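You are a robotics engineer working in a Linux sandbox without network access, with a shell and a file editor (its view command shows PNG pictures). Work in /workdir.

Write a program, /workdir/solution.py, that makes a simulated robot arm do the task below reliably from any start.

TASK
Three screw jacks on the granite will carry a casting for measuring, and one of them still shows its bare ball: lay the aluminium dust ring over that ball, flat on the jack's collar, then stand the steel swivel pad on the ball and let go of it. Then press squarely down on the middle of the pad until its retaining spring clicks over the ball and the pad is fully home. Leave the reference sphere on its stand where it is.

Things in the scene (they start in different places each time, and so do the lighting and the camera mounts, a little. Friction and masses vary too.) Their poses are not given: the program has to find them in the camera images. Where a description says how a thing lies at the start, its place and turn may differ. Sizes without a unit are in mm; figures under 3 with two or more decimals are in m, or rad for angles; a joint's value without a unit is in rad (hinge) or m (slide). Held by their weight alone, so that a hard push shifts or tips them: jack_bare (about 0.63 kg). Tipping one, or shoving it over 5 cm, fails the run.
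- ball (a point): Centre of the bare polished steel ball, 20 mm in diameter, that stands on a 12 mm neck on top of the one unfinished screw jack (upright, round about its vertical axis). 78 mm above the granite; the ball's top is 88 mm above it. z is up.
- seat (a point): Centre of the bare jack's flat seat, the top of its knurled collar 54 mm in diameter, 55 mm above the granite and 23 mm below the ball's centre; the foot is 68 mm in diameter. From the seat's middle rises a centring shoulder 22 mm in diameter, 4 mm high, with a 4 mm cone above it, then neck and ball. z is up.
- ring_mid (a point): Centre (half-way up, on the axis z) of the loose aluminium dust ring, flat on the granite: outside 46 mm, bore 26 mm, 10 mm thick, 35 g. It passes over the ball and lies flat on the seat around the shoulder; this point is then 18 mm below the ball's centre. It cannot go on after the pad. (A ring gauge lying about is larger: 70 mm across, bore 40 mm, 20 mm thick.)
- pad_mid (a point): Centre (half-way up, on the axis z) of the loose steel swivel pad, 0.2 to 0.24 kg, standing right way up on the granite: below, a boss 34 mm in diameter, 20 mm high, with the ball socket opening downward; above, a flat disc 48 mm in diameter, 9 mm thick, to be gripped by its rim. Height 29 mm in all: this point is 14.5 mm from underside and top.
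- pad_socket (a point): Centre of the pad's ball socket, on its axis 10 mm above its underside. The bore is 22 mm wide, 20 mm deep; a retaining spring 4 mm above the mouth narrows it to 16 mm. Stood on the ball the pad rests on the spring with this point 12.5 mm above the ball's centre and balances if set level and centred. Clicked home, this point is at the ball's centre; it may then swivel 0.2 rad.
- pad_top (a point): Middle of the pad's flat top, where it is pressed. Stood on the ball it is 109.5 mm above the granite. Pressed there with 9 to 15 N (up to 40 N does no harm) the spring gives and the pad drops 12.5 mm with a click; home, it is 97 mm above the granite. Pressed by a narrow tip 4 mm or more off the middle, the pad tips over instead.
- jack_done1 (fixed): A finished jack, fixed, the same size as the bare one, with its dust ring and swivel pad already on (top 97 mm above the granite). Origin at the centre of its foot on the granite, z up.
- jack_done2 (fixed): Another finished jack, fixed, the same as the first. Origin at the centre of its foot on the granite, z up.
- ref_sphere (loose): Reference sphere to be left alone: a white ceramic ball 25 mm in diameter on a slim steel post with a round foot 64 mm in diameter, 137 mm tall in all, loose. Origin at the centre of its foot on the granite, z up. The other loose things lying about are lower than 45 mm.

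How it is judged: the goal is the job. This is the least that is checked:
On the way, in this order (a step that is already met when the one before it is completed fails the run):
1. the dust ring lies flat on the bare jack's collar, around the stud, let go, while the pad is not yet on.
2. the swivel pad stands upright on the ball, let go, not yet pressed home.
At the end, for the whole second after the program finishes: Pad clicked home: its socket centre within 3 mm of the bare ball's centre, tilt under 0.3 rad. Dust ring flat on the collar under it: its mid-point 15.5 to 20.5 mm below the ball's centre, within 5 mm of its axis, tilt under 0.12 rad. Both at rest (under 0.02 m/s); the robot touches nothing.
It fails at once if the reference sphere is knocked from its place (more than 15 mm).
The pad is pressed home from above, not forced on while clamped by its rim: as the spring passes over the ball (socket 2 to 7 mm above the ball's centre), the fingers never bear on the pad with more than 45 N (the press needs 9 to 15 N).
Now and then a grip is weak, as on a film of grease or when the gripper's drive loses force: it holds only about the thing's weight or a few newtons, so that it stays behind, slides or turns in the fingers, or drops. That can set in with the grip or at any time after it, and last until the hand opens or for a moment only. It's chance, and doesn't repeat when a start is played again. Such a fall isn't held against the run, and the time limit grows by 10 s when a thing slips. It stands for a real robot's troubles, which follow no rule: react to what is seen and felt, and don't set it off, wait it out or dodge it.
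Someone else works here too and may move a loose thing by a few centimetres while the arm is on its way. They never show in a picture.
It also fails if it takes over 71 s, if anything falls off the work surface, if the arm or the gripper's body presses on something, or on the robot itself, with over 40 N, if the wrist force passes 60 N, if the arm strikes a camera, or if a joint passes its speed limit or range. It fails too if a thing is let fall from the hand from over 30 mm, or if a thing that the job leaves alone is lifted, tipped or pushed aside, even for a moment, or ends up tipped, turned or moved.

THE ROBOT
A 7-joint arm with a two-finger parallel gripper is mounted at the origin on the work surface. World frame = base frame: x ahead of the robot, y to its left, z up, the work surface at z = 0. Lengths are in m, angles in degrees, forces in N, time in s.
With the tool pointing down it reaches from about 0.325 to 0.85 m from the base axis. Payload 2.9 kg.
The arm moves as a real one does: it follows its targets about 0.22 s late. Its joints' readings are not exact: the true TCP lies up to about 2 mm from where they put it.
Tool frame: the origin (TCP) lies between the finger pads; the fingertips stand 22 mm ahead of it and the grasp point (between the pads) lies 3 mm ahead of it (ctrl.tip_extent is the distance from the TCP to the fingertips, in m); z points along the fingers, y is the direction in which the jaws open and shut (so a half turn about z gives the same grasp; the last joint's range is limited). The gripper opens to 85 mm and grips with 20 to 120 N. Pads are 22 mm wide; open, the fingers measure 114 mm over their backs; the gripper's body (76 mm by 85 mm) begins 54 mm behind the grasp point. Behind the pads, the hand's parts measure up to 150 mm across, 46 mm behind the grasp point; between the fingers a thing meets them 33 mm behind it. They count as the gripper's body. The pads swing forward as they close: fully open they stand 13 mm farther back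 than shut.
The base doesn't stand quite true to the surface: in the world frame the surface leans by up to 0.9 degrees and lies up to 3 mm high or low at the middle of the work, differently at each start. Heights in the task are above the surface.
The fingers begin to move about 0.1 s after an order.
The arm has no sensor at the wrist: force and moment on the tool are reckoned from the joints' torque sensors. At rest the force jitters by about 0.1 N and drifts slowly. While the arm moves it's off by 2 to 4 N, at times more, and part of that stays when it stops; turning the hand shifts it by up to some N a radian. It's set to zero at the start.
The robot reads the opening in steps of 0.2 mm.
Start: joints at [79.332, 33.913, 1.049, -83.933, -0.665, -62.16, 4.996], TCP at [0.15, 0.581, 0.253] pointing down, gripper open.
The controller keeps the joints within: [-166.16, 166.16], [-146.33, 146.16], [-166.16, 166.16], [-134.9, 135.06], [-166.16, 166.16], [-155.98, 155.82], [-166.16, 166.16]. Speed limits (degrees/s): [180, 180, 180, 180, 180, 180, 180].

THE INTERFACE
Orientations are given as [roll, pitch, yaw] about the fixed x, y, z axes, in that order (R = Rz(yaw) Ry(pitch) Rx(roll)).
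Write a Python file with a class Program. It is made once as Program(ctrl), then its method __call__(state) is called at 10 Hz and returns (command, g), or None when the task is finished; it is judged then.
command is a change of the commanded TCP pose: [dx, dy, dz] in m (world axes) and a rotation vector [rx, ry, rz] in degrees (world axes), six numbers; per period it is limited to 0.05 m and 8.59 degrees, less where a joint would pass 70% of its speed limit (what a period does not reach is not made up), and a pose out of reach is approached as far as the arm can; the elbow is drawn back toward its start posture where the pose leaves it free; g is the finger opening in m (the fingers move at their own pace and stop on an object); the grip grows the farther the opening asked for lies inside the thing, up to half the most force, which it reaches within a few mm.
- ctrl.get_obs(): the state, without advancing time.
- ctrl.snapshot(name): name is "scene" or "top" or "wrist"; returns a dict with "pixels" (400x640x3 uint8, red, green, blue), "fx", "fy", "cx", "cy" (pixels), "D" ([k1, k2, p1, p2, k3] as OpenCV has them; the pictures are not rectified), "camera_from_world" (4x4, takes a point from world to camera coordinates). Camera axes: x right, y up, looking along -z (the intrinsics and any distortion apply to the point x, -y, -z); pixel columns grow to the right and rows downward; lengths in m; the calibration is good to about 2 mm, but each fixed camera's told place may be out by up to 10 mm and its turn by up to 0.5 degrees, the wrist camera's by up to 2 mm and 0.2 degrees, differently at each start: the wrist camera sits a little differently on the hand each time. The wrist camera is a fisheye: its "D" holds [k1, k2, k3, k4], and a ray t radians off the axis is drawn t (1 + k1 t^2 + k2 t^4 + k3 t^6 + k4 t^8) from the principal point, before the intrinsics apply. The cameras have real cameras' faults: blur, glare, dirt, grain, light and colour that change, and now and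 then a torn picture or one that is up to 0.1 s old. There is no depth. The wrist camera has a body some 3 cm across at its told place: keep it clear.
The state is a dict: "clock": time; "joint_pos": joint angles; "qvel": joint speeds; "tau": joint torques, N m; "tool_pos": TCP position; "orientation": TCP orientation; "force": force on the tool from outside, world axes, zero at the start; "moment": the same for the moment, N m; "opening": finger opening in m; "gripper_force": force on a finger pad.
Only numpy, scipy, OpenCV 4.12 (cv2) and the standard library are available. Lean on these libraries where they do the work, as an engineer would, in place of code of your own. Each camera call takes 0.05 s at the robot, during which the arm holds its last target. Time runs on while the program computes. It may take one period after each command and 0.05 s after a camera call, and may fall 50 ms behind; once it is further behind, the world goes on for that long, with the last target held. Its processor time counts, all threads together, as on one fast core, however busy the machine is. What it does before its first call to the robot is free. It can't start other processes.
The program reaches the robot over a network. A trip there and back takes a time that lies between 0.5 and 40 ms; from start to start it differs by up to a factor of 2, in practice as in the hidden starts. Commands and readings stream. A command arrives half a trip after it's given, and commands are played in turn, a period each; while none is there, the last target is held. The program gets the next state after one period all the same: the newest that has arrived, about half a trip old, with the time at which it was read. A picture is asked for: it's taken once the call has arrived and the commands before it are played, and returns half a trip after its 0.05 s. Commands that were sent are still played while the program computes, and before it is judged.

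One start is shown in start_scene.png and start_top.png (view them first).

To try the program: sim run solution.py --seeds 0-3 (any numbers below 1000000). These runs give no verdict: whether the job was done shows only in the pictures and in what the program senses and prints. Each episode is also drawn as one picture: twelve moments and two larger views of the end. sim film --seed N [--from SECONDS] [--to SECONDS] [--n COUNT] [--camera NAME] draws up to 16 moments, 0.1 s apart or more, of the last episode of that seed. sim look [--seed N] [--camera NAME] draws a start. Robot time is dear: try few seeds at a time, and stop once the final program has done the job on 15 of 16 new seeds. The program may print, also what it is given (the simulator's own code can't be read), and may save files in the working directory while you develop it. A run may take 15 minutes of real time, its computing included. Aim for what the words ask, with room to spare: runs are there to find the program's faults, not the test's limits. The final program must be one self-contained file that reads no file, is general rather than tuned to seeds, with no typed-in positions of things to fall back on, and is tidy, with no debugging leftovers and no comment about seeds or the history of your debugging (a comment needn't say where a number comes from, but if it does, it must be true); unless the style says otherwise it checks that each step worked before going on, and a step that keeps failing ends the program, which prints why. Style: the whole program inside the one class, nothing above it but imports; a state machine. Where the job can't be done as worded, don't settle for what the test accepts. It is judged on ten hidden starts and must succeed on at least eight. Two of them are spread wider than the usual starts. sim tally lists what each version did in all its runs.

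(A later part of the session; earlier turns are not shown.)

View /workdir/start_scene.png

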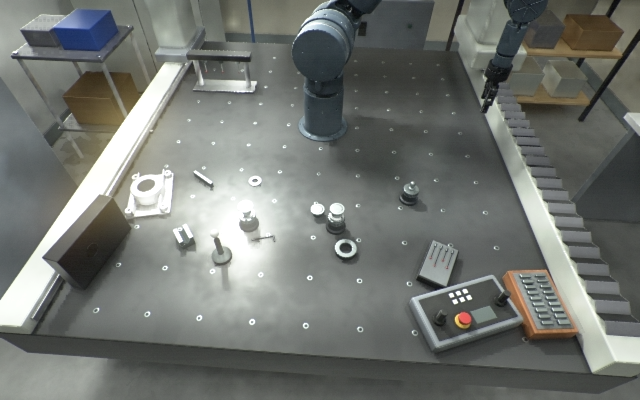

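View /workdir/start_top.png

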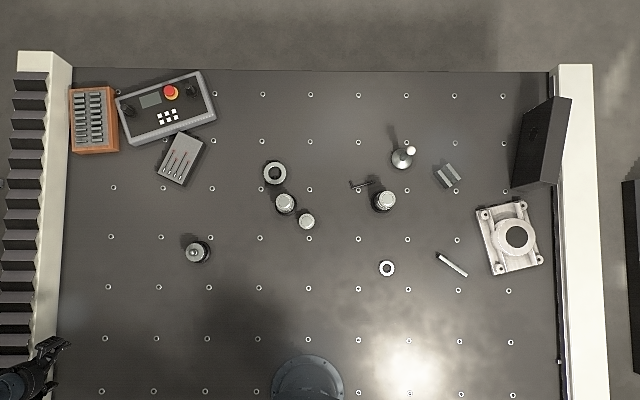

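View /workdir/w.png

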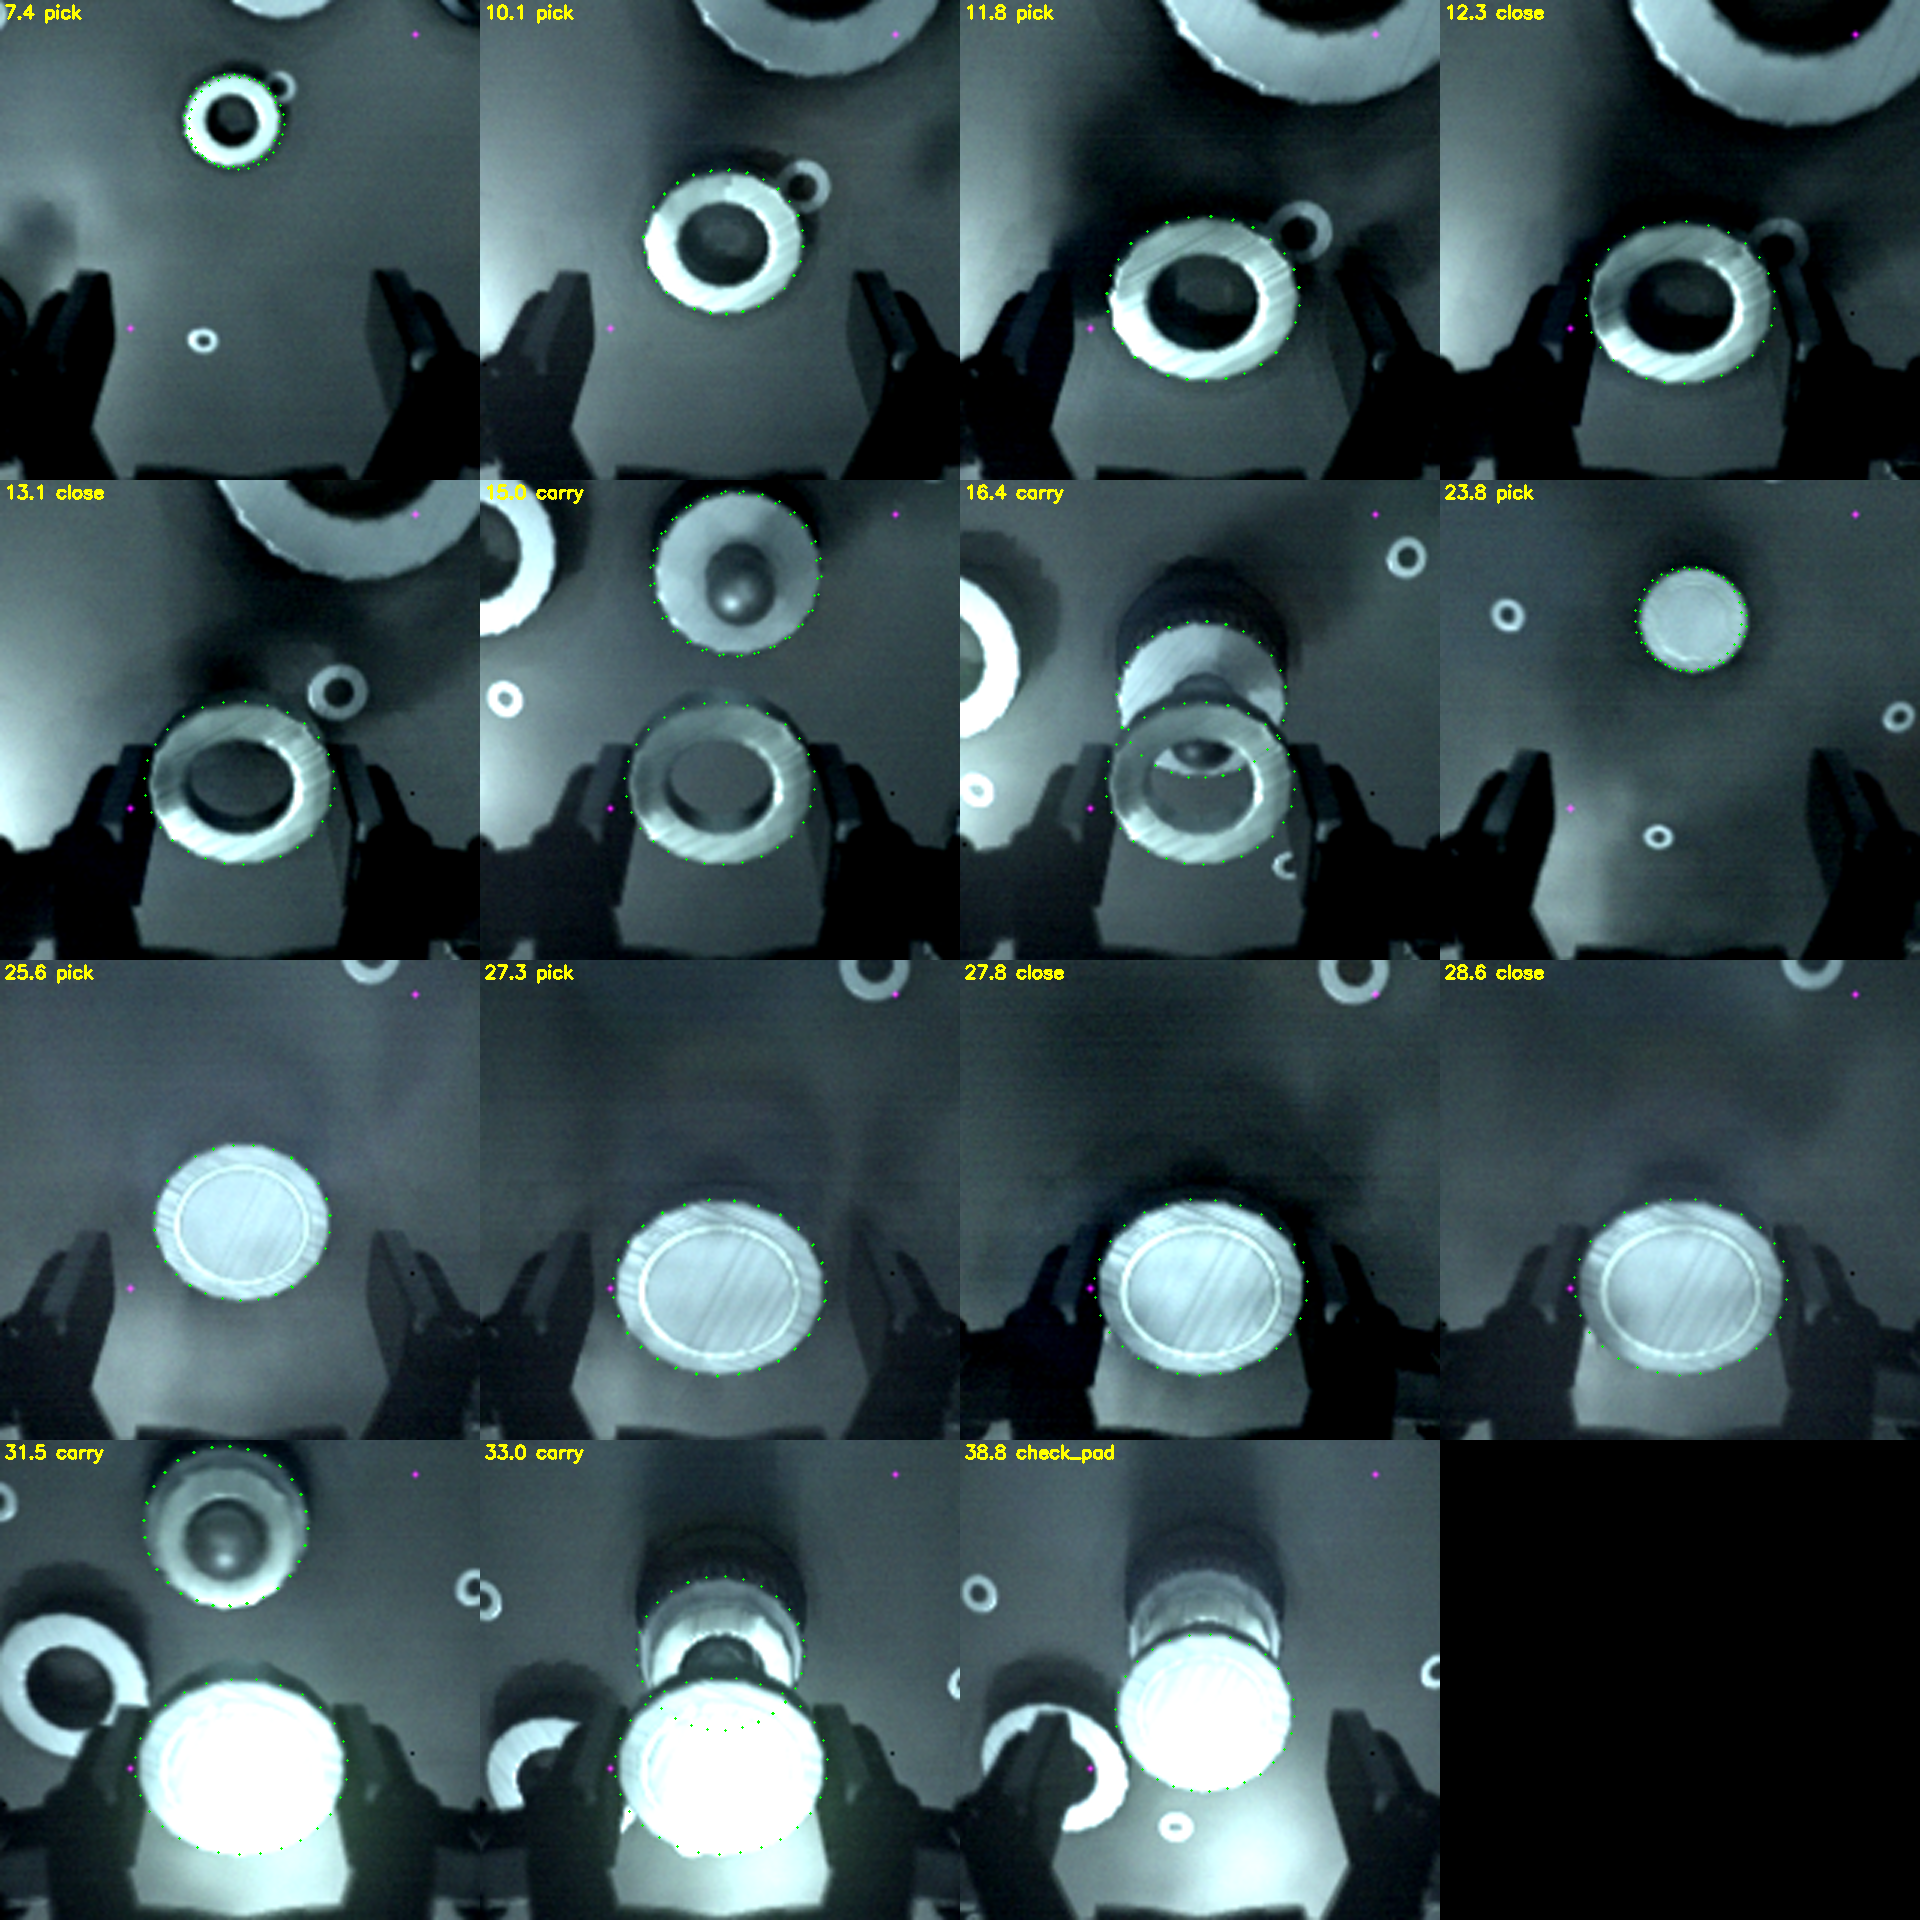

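```bash
cd /workdir; cat > kin.py <<'E'
import pickle,numpy as np
from scipy.spatial.transform import Rotation as R
from scipy.optimize import least_squares
np.set_printoptions(precision=3,suppress=True,linewidth=220,floatmode='fixed',sign=' ')
AX=np.array([[0,0,1],[0,1,0],[0,0,1],[0,-1,0],[0,0,1],[0,-1,0],[0,0,1.]])
def fk(q,off):
    Rm=np.eye(3);p=np.zeros(3);ax=[];ps=[]
    for i in range(7):
        p=p+Rm@off[i];ax.append(Rm@AX[i]);ps.append(p);Rm=Rm@R.from_rotvec(AX[i]*q[i],degrees=True).as_matrix()
    p=p+Rm@off[7];ax=np.array(ax)
    return p,Rm,np.vstack([np.cross(ax,p-np.array(ps)).T*np.pi/180,ax.T])
if __name__=='__main__':
    L=pickle.load(open('d/r_214603854.pkl','rb'))['log'][::6]+[s for s,p in pickle.load(open('d/close0.pkl','rb'))[1]][::6]
    def f(x): return np.concatenate([np.r_[(fk(l['joint_pos'],x.reshape(8,3))[0]-l['tool_pos'])*1e3] for l in L]+[x[np.arange(24)%3!=2]*1,x[[2,8,14,20]]*1])
    x0=np.zeros((8,3));x0[[1,3,5,7],2]=.35
    s=least_squares(f,x0.ravel());print(s.x.reshape(8,3),abs(s.fun).max())
    for l in L[::30]: print((R.from_matrix(fk(l['joint_pos'],x0)[1]).inv()*R.from_euler('xyz',l['orientation'],degrees=True)).as_rotvec(degrees=True))
E
python3 kin.py
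```

```text
[[-0.000  0.000 -0.000]
 [ 0.000  0.063  0.371]
 [-0.000  0.063  0.000]
 [ 0.000 -0.050  0.476]
 [ 0.000 -0.050  0.000]
 [-0.000 -0.037  0.374]
 [ 0.000 -0.037 -0.000]
 [-0.000 -0.000  0.337]] 0.0632949607967226
[  -0.000   -0.000 -179.999]
[  -0.000   -0.000 -179.999]
[   0.000   -0.000 -179.999]
[  -0.000   -0.000 -179.999]
[  -0.000    0.000 -179.999]
```

```bash
cd /workdir; cat > ident.py <<'E'
from kin import *
import cv2
OFF=np.array([[0,0,0],[0,.126,.371],[0,0,0],[0,-.1,.476],[0,0,0],[0,-.074,.374],[0,0,0],[0,0,.337]])
L=pickle.load(open('d/r_214603854.pkl','rb'))['log'][:-1]
def f(x):
    o=OFF.copy();o[[1,3,5],1]=x[:3];o[[1,3,5,7],2]=x[3:];return o
s=least_squares(lambda x:np.concatenate([fk(l['joint_pos'],f(x))[0]-l['tool_pos'] for l in L[::10]])*1e3,[.126,-.1,-.074,.371,.476,.374,.337]);OFF=f(s.x)
Q0=np.array([79.332,33.913,1.049,-83.933,-0.665,-62.16,4.996])
def ikstep(q,p,Rm,k):
    for it in range(3):
        a,b,J=fk(q,OFF);Ji=np.linalg.pinv(J)
        q=q+Ji@np.r_[p-a,R.from_matrix(Rm@b.T).as_rotvec(degrees=True)]+(np.eye(7)-Ji@J)@(Q0-q)*k/3
    return q
def qc(k):
    q=Q0.copy();p,Rm,_=fk(q,OFF);out=[]
    for l in L:
        p=p+l['cmd'][:3];Rm=R.from_rotvec(l['cmd'][3:],degrees=True).as_matrix()@Rm
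        q=ikstep(q,p,Rm,k);out.append(q)
    return np.array(out)
Q=np.array([l['joint_pos'] for l in L]);T=np.array([l['clock'] for l in L])
def plot(series,fn,h=180,w=1800):
    ims=[]
    for ys,lim in series:
        im=np.full((h,w,3),255,'u1');cv2.line(im,(0,h//2),(w,h//2),(200,200,200));cv2.line(im,(0,0),(w,0),(0,0,0))
        for y,c in zip(ys,[(255,0,0),(0,0,255),(0,150,0)]):
            cv2.polylines(im,[np.c_[np.arange(len(y))*w/len(y),h/2-np.clip(y/lim,-1,1)*h/2].astype(np.int32)],False,c)
        cv2.putText(im,'+-%g'%lim,(0,15),0,.5,(0,0,0));ims.append(im)
    cv2.imwrite(fn,np.vstack(ims))
if __name__=='__main__':
    print(s.x,fk(Q0,OFF)[0])
    for k in (0,.01,.02,.03,.05,.1,.2): print(k,np.std(qc(k)[:-3]-Q[3:],axis=0))
E
python3 ident.py
```

```text
[ 0.127 -0.099 -0.074  0.371  0.476  0.374  0.337] [ 0.150  0.581  0.253]
0 [ 2.742  2.427  6.884  2.925  6.561  1.433  3.811]
0.01 [ 2.179  1.727  5.093  2.247  4.820  1.059  2.953]
0.02 [ 2.091  1.623  4.792  2.127  4.522  1.004  2.814]
0.03 [ 2.064  1.591  4.690  2.084  4.412  0.982  2.759]
0.05 [ 2.053  1.574  4.630  2.056  4.327  0.959  2.706]
0.1 [ 2.060  1.575  4.615  2.043  4.273  0.935  2.654]
0.2 [ 2.070  1.578  4.620  2.038  4.251  0.921  2.630]
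```

```bash
cd /workdir; cat > id2.py <<'E'
from ident import *
p,Rm,_=fk(Q0,OFF);QC=[]
for i,l in enumerate(L):
    p=p+l['cmd'][:3];Rm=R.from_rotvec(l['cmd'][3:],degrees=True).as_matrix()@Rm
    QC.append(ikstep(Q[min(i+3,len(Q)-1)],p,Rm,0))
QC=np.array(QC);pickle.dump(QC,open('qc.pkl','wb'))
dQ=np.diff(QC,axis=0,prepend=QC[:1]);st=np.r_[T[1:]-.1,T[-1]]
F=np.array([QC[0]+(1-np.interp(t-st,[.1,.2,.3,.4,.5,.6],[1,.88,.42,.12,.03,0]))@dQ for t in T])
tau=np.array([l['tau'] for l in L])
a,b=np.searchsorted(T,[31,45])
plot([([(F-Q)[a:b,j],np.gradient(Q[:,j])[a:b]*2,(Q[a:b,j]-Q[(a+b)//2,j])*.3],.8) for j in range(7)],'w.png',h=220)
for i in range(np.searchsorted(T,33),np.searchsorted(T,37.5)): print('%.1f'%T[i],(F-Q)[i],Q[i]-Q[i-1],tau[i,[1,3,5]].round(1))
E
python3 id2.py
```

View /workdir/w.png

```text
33.0 [ 0.045 -0.226 -0.091 -0.032  0.088  0.018 -0.029] [-0.085  0.005  0.130 -0.003 -0.128 -0.001  0.116] [-152.000   34.100   -4.600]
33.3 [ 0.006 -0.085 -0.019 -0.231  0.024  0.084 -0.001] [-0.087 -0.304  0.223  0.004 -0.219 -0.000  0.223] [-150.200   16.200   -2.600]
33.4 [ 0.017 -0.001 -0.042 -0.261  0.044  0.099 -0.027] [-0.016 -0.107  0.045 -0.003 -0.042 -0.001  0.050] [-153.100    5.400   -1.100]
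33.5 [ 0.028  0.039 -0.061 -0.162  0.068  0.157 -0.036] [-0.022 -0.093  0.061 -0.209 -0.065  0.001  0.049] [-150.200    7.900    2.300]
33.6 [ 0.038  0.015 -0.072 -0.013  0.063  0.300 -0.038] [-0.041 -0.022  0.071 -0.356 -0.056 -0.003  0.045] [-152.600   10.900    6.700]
33.7 [ 0.042 -0.002 -0.077 -0.009  0.072  0.431 -0.046] [-0.053 -0.001  0.085 -0.209 -0.088  0.017  0.055] [-150.800   10.500    9.200]
33.8 [ 0.042  0.009 -0.083 -0.070  0.080  0.226 -0.052] [-0.063 -0.001  0.125 -0.023 -0.121  0.272  0.076] [-144.800   13.500    7.400]
33.9 [ 0.028  0.048 -0.064  0.019  0.061  0.173 -0.039] [-0.061 -0.001  0.142 -0.003 -0.132  0.017  0.086] [-140.100   19.200    8.200]
34.0 [ 0.016  0.076 -0.035  0.130  0.027  0.126 -0.018] [-0.055  0.000  0.126 -0.000 -0.109  0.000  0.075] [-138.600   21.100    8.900]
34.1 [ 0.014  0.067 -0.021  0.138  0.020  0.125 -0.010] [-0.052 -0.000  0.101 -0.001 -0.099  0.002  0.062] [-137.400   22.500    9.400]
34.2 [ 0.018  0.048 -0.023  0.107  0.023 -0.018 -0.009] [-0.061 -0.000  0.103  0.004 -0.096  0.153  0.054] [-136.100   25.200    7.600]
34.3 [ 0.017  0.033 -0.022  0.109  0.022 -0.026 -0.011] [-0.061  0.002  0.100 -0.003 -0.093 -0.003  0.052] [-137.100   26.700    7.300]
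34.4 [ 0.015  0.015 -0.020  0.095  0.017 -0.035 -0.012] [-0.050 -0.002  0.082  0.001 -0.074 -0.000  0.045] [-143.800   24.300    7.500]
34.5 [ 0.020 -0.036 -0.033  0.014  0.031 -0.016 -0.023] [-0.039  0.001  0.067 -0.002 -0.063 -0.001  0.041] [-152.900   19.800    7.600]
34.6 [ 0.029 -0.092 -0.054 -0.080  0.050  0.003 -0.036] [-0.035 -0.001  0.067  0.001 -0.060  0.000  0.042] [-162.900   13.900    7.900]
34.7 [ 0.036 -0.079 -0.070 -0.148  0.056  0.013 -0.042] [-0.035 -0.064  0.069 -0.010 -0.054 -0.003  0.040] [-157.400    6.900    8.200]
34.8 [ 0.031  0.020 -0.055 -0.129  0.064  0.021 -0.038] [-0.028 -0.155  0.049 -0.105 -0.065  0.001  0.037] [-150.100    7.700    8.200]
34.9 [ 0.026  0.036 -0.045 -0.020  0.041  0.042 -0.030] [-0.031 -0.079  0.055 -0.212 -0.036 -0.002  0.032] [-150.900    9.400    8.900]
35.0 [ 0.019  0.023 -0.036  0.003  0.037  0.035 -0.028] [-0.028 -0.037  0.051 -0.137 -0.052  0.044  0.035] [-149.300    9.200    8.300]
35.1 [ 0.019  0.004 -0.042 -0.029  0.037 -0.038 -0.028] [-0.033  0.006  0.072 -0.049 -0.062  0.108  0.044] [-146.800    9.600    7.200]
35.2 [ 0.015  0.031 -0.036 -0.022  0.035 -0.057 -0.022] [-0.037 -0.006  0.083  0.006 -0.078  0.003  0.050] [-142.200   12.100    6.100]
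35.3 [ 0.011  0.050 -0.021  0.042  0.016 -0.106 -0.010] [-0.041  0.006  0.081 -0.003 -0.069 -0.000  0.045] [-140.100   14.000    4.800]
35.4 [ 0.007  0.057 -0.008  0.063  0.008 -0.144 -0.003] [-0.039 -0.004  0.065  0.003 -0.062  0.001  0.036] [-139.400   15.100    3.800]
35.5 [ 0.008  0.044 -0.007  0.049  0.007 -0.158 -0.004] [-0.037  0.003  0.058 -0.002 -0.053 -0.001  0.033] [-138.600   15.000    2.400]
35.6 [ 0.008  0.034 -0.009  0.024  0.010 -0.169 -0.008] [-0.032 -0.002  0.055  0.001 -0.051  0.000  0.032] [-137.100   14.400    1.300]
35.7 [ 0.008  0.029 -0.014 -0.002  0.015 -0.168 -0.013] [-0.027  0.001  0.052 -0.001 -0.050 -0.000  0.034] [-129.900   12.200    0.800]
35.8 [ 0.008  0.066 -0.014 -0.043  0.017 -0.113 -0.015] [-0.021 -0.001  0.042  0.001 -0.047  0.000  0.034] [-120.500    7.500    1.700]
35.9 [ 0.008  0.124 -0.013 -0.058  0.021 -0.010 -0.014] [-0.017 -0.008  0.033 -0.060 -0.045  0.002  0.031] [-108.500    8.000    3.300]
36.0 [ 0.006  0.161 -0.011  0.013  0.009  0.115 -0.011] [-0.017  0.015  0.033 -0.164 -0.032 -0.003  0.030] [-93.400   9.900   6.000]
36.1 [ 0.001  0.230 -0.005  0.003  0.008  0.235 -0.009] [-0.015 -0.010  0.034 -0.076 -0.045  0.001  0.033] [-72.600   9.800   9.200]
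36.2 [ 0.000  0.296 -0.005 -0.036  0.009  0.143 -0.008] [-0.023  0.009  0.051 -0.005 -0.057  0.197  0.041] [-50.100  11.400   7.800]
36.3 [-0.008  0.271  0.006 -0.002  0.011  0.061 -0.002] [-0.020  0.139  0.057  0.010 -0.075  0.154  0.044] [-53.400  13.900   8.100]
36.4 [-0.002  0.108  0.000  0.068 -0.013  0.034  0.005] [-0.029  0.282  0.062 -0.017 -0.035  0.105  0.034] [-65.500  13.100   8.000]
36.5 [ 0.005  0.015 -0.002  0.046 -0.002 -0.007  0.002] [-0.024  0.182  0.031  0.003 -0.046  0.145  0.024] [-66.900  12.200   7.900]
36.6 [ 0.014 -0.014 -0.013 -0.013  0.018 -0.009 -0.007] [-0.028  0.102  0.028  0.005 -0.045  0.120  0.020] [-63.700  10.600   7.700]
36.7 [ 0.014 -0.006 -0.017 -0.026  0.021 -0.010 -0.013] [-0.026  0.075  0.032 -0.003 -0.042  0.105  0.021] [-63.300   8.400   7.900]
36.8 [ 0.011  0.007 -0.018 -0.053  0.019 -0.014 -0.017] [-0.014  0.035  0.025  0.003 -0.032  0.094  0.021] [-64.100   5.100   8.000]
36.9 [ 0.006  0.021 -0.011 -0.000  0.017 -0.021 -0.014] [-0.005  0.002  0.014 -0.109 -0.026  0.093  0.020] [-62.000   8.600   8.100]
37.0 [ 0.003  0.011 -0.009  0.047  0.005 -0.017 -0.009] [-0.002  0.008  0.014 -0.129 -0.010  0.084  0.016] [-61.900   8.900   7.900]
37.1 [ 0.004  0.008 -0.010  0.015  0.013 -0.012 -0.009] [-0.007 -0.005  0.013 -0.057 -0.025  0.079  0.016] [-59.100   8.900   7.900]
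37.2 [ 0.008  0.019 -0.017 -0.017  0.018  0.006 -0.010] [-0.018  0.002  0.030 -0.008 -0.033  0.038  0.019] [-53.100   9.800   7.900]
37.3 [ 0.006  0.036 -0.008 -0.002  0.019 -0.003 -0.008] [-0.020  0.025  0.030  0.012 -0.044  0.031  0.020] [-58.600  10.400   7.700]
37.4 [ 0.005 -0.024 -0.016  0.023  0.001 -0.023 -0.006] [-0.018  0.102  0.039 -0.002 -0.017  0.044  0.017] [-65.800  10.600   7.600]
```

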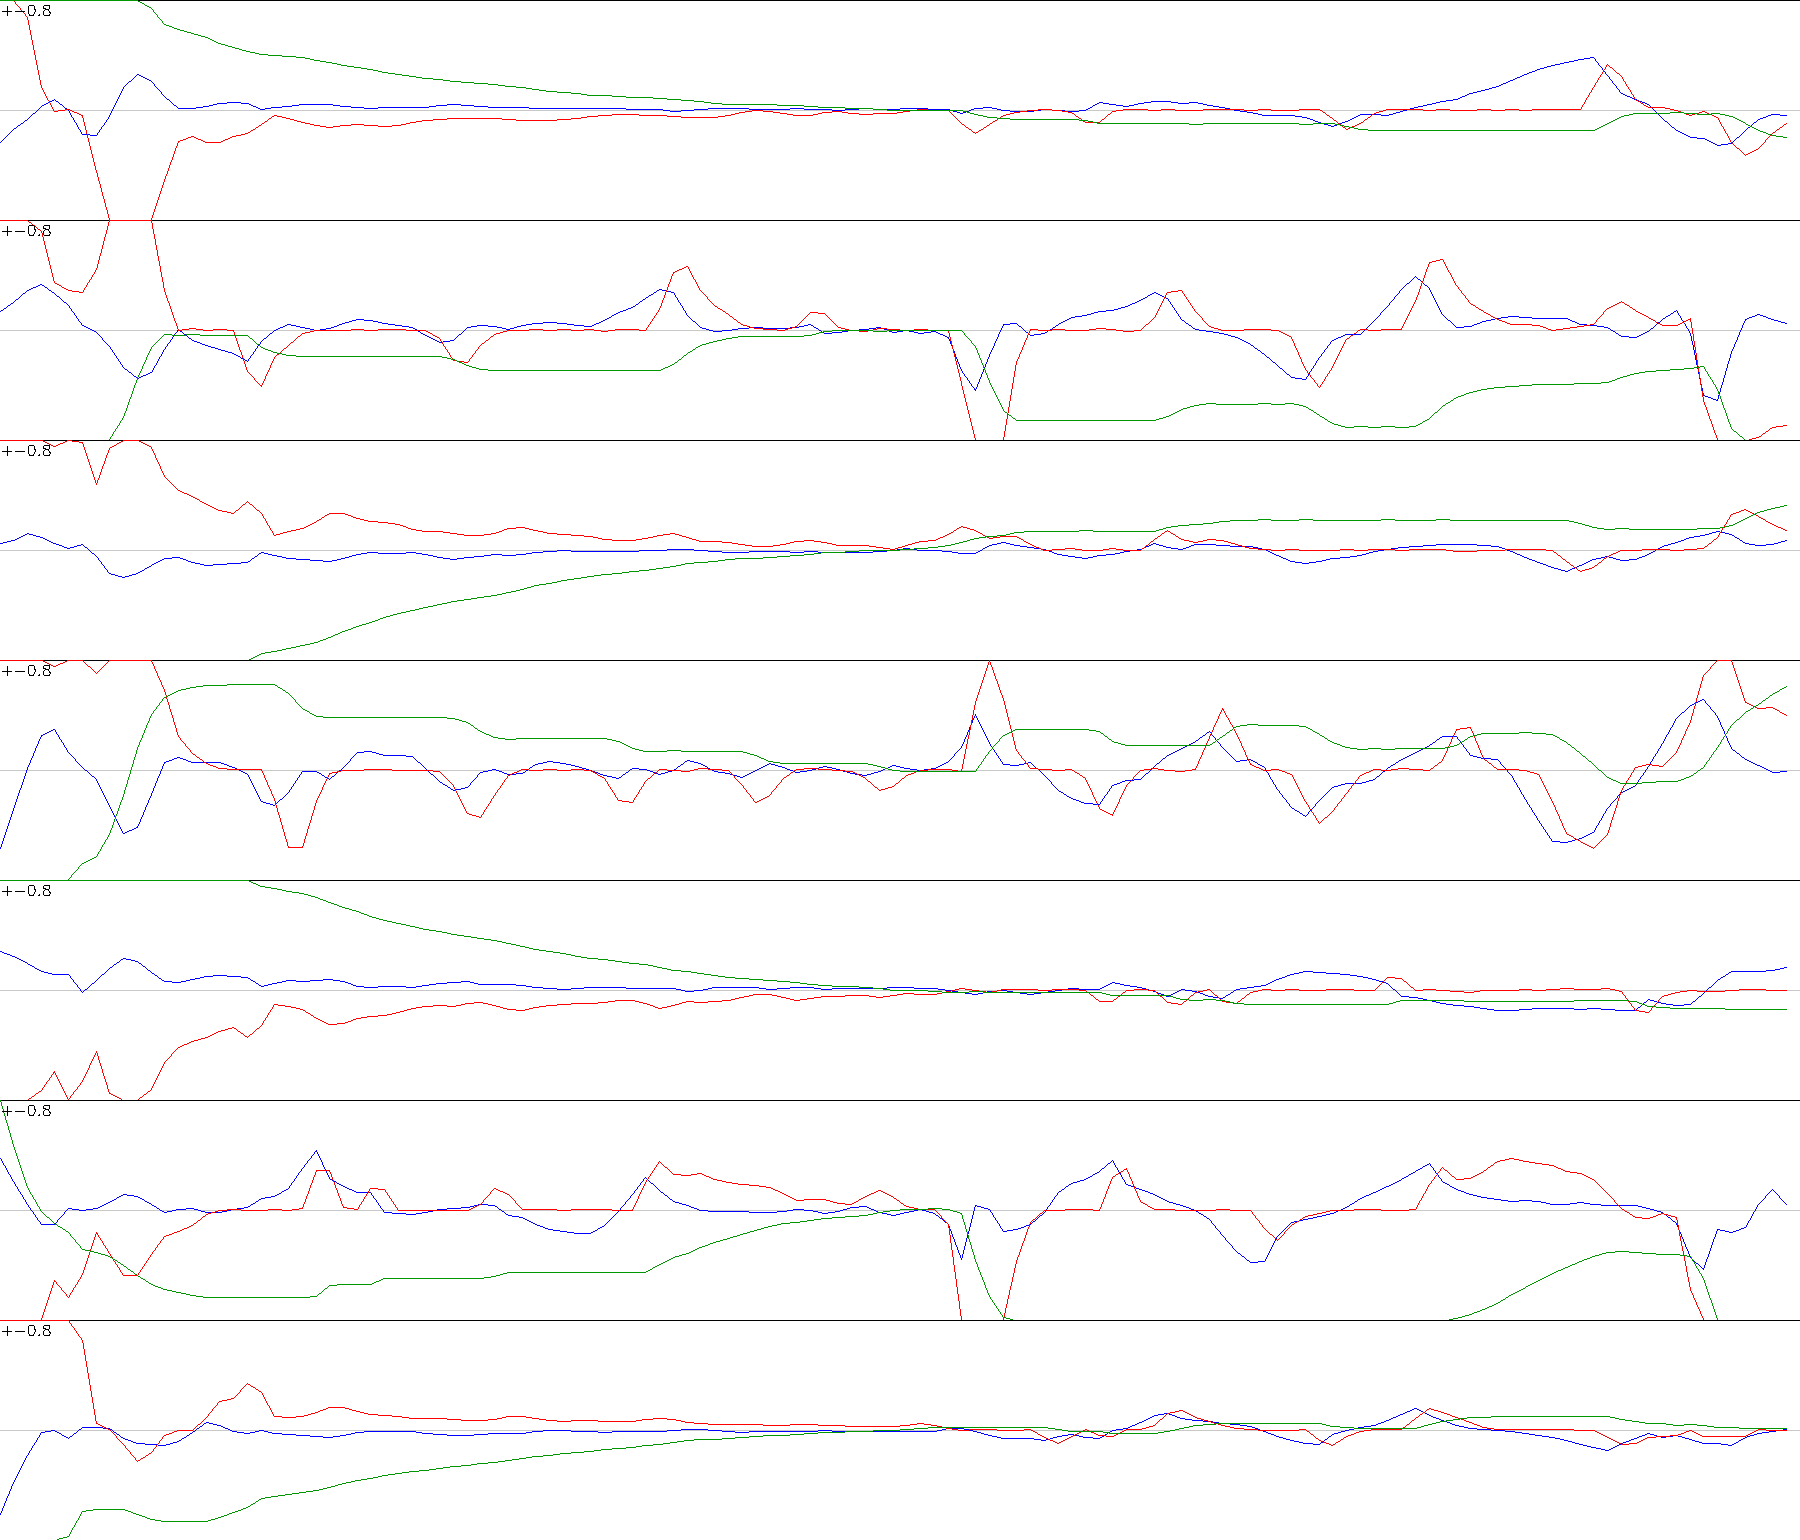

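```bash
cd /workdir; cat >> id2.py <<'E'
plot([([(F-Q)[:,j],np.gradient(Q[:,j])*.5,(tau[:,j]-np.median(tau[:,j]))/np.ptp(tau[:,j])*1.2],.8) for j in (0,1,3,5)],'w.png',h=200)
sh,log,_=pickle.load(open('d/close0.pkl','rb'));log=log[:-1]
Q=np.array([s['joint_pos'] for s,p in log]);T=np.array([s['clock'] for s,p in log]);tau=np.array([s['tau'] for s,p in log])
P=np.array([p for s,p in log])-log[0][0]['tool_pos']+fk(Q0,OFF)[0]
dP=np.diff(P,axis=0,prepend=[fk(Q0,OFF)[0]]);st=np.r_[T[1:]-.1,T[-1]];E=[]
for i,t in enumerate(T):
    p=fk(Q0,OFF)[0]+(1-np.interp(t-st,[.1,.2,.3,.4,.5,.6],[1,.88,.42,.12,.03,0]))@dP
    Rm=R.from_euler('xyz',[180,0,log[i][0]['orientation'][2]],degrees=True).as_matrix()
    E.append(ikstep(Q[i],p,Rm,0)-Q[i])
E=np.array(E)
plot([([E[:,j],np.gradient(Q[:,j])*.5,(tau[:,j]-np.median(tau[:,j]))/np.ptp(tau[:,j])*1.2],.8) for j in (0,1,3,5)],'w2.png',h=200)
cv2.imwrite('w.png',np.vstack([cv2.imread('w.png'),cv2.imread('w2.png')]))
E
python3 id2.py >/dev/null
```

View /workdir/w.png

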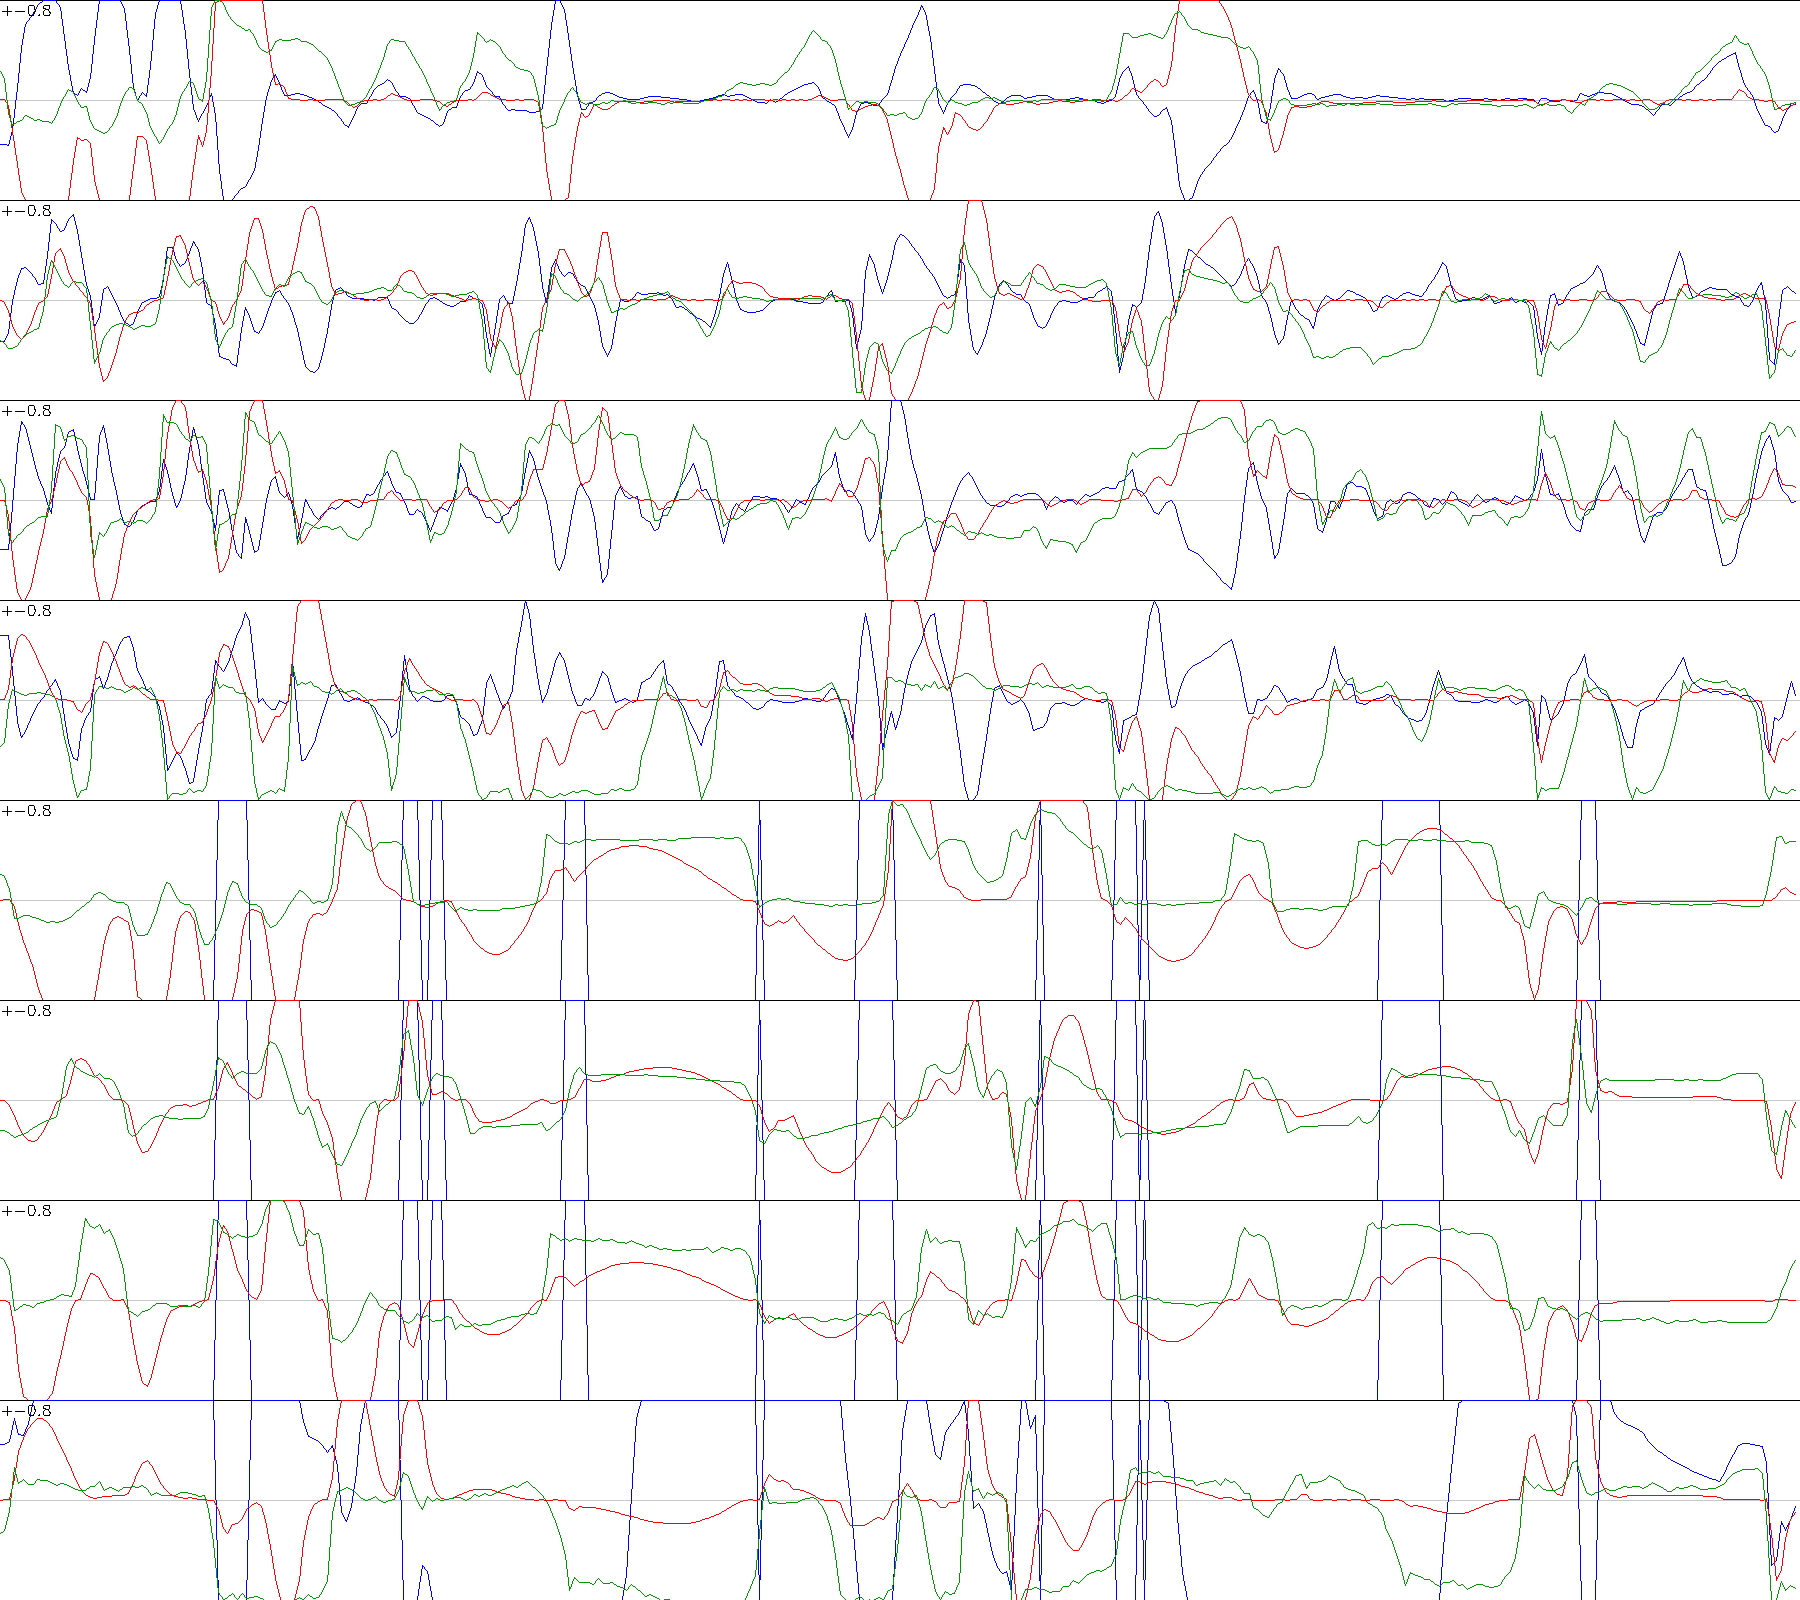

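```bash
cd /workdir; sed -i "s/\[180,0,log\[i\]\[0\]\['orientation'\]\[2\]\]/[180,0,log[i][0]['orientation'][2]+180]/" id2.py; sed -i "s/for j in (0,1,3,5)\],'w2.png',h=200/for j in (0,1,2,3,5)],'w2.png',h=260/" id2.py; python3 id2.py >/dev/null
```

View /workdir/w2.png

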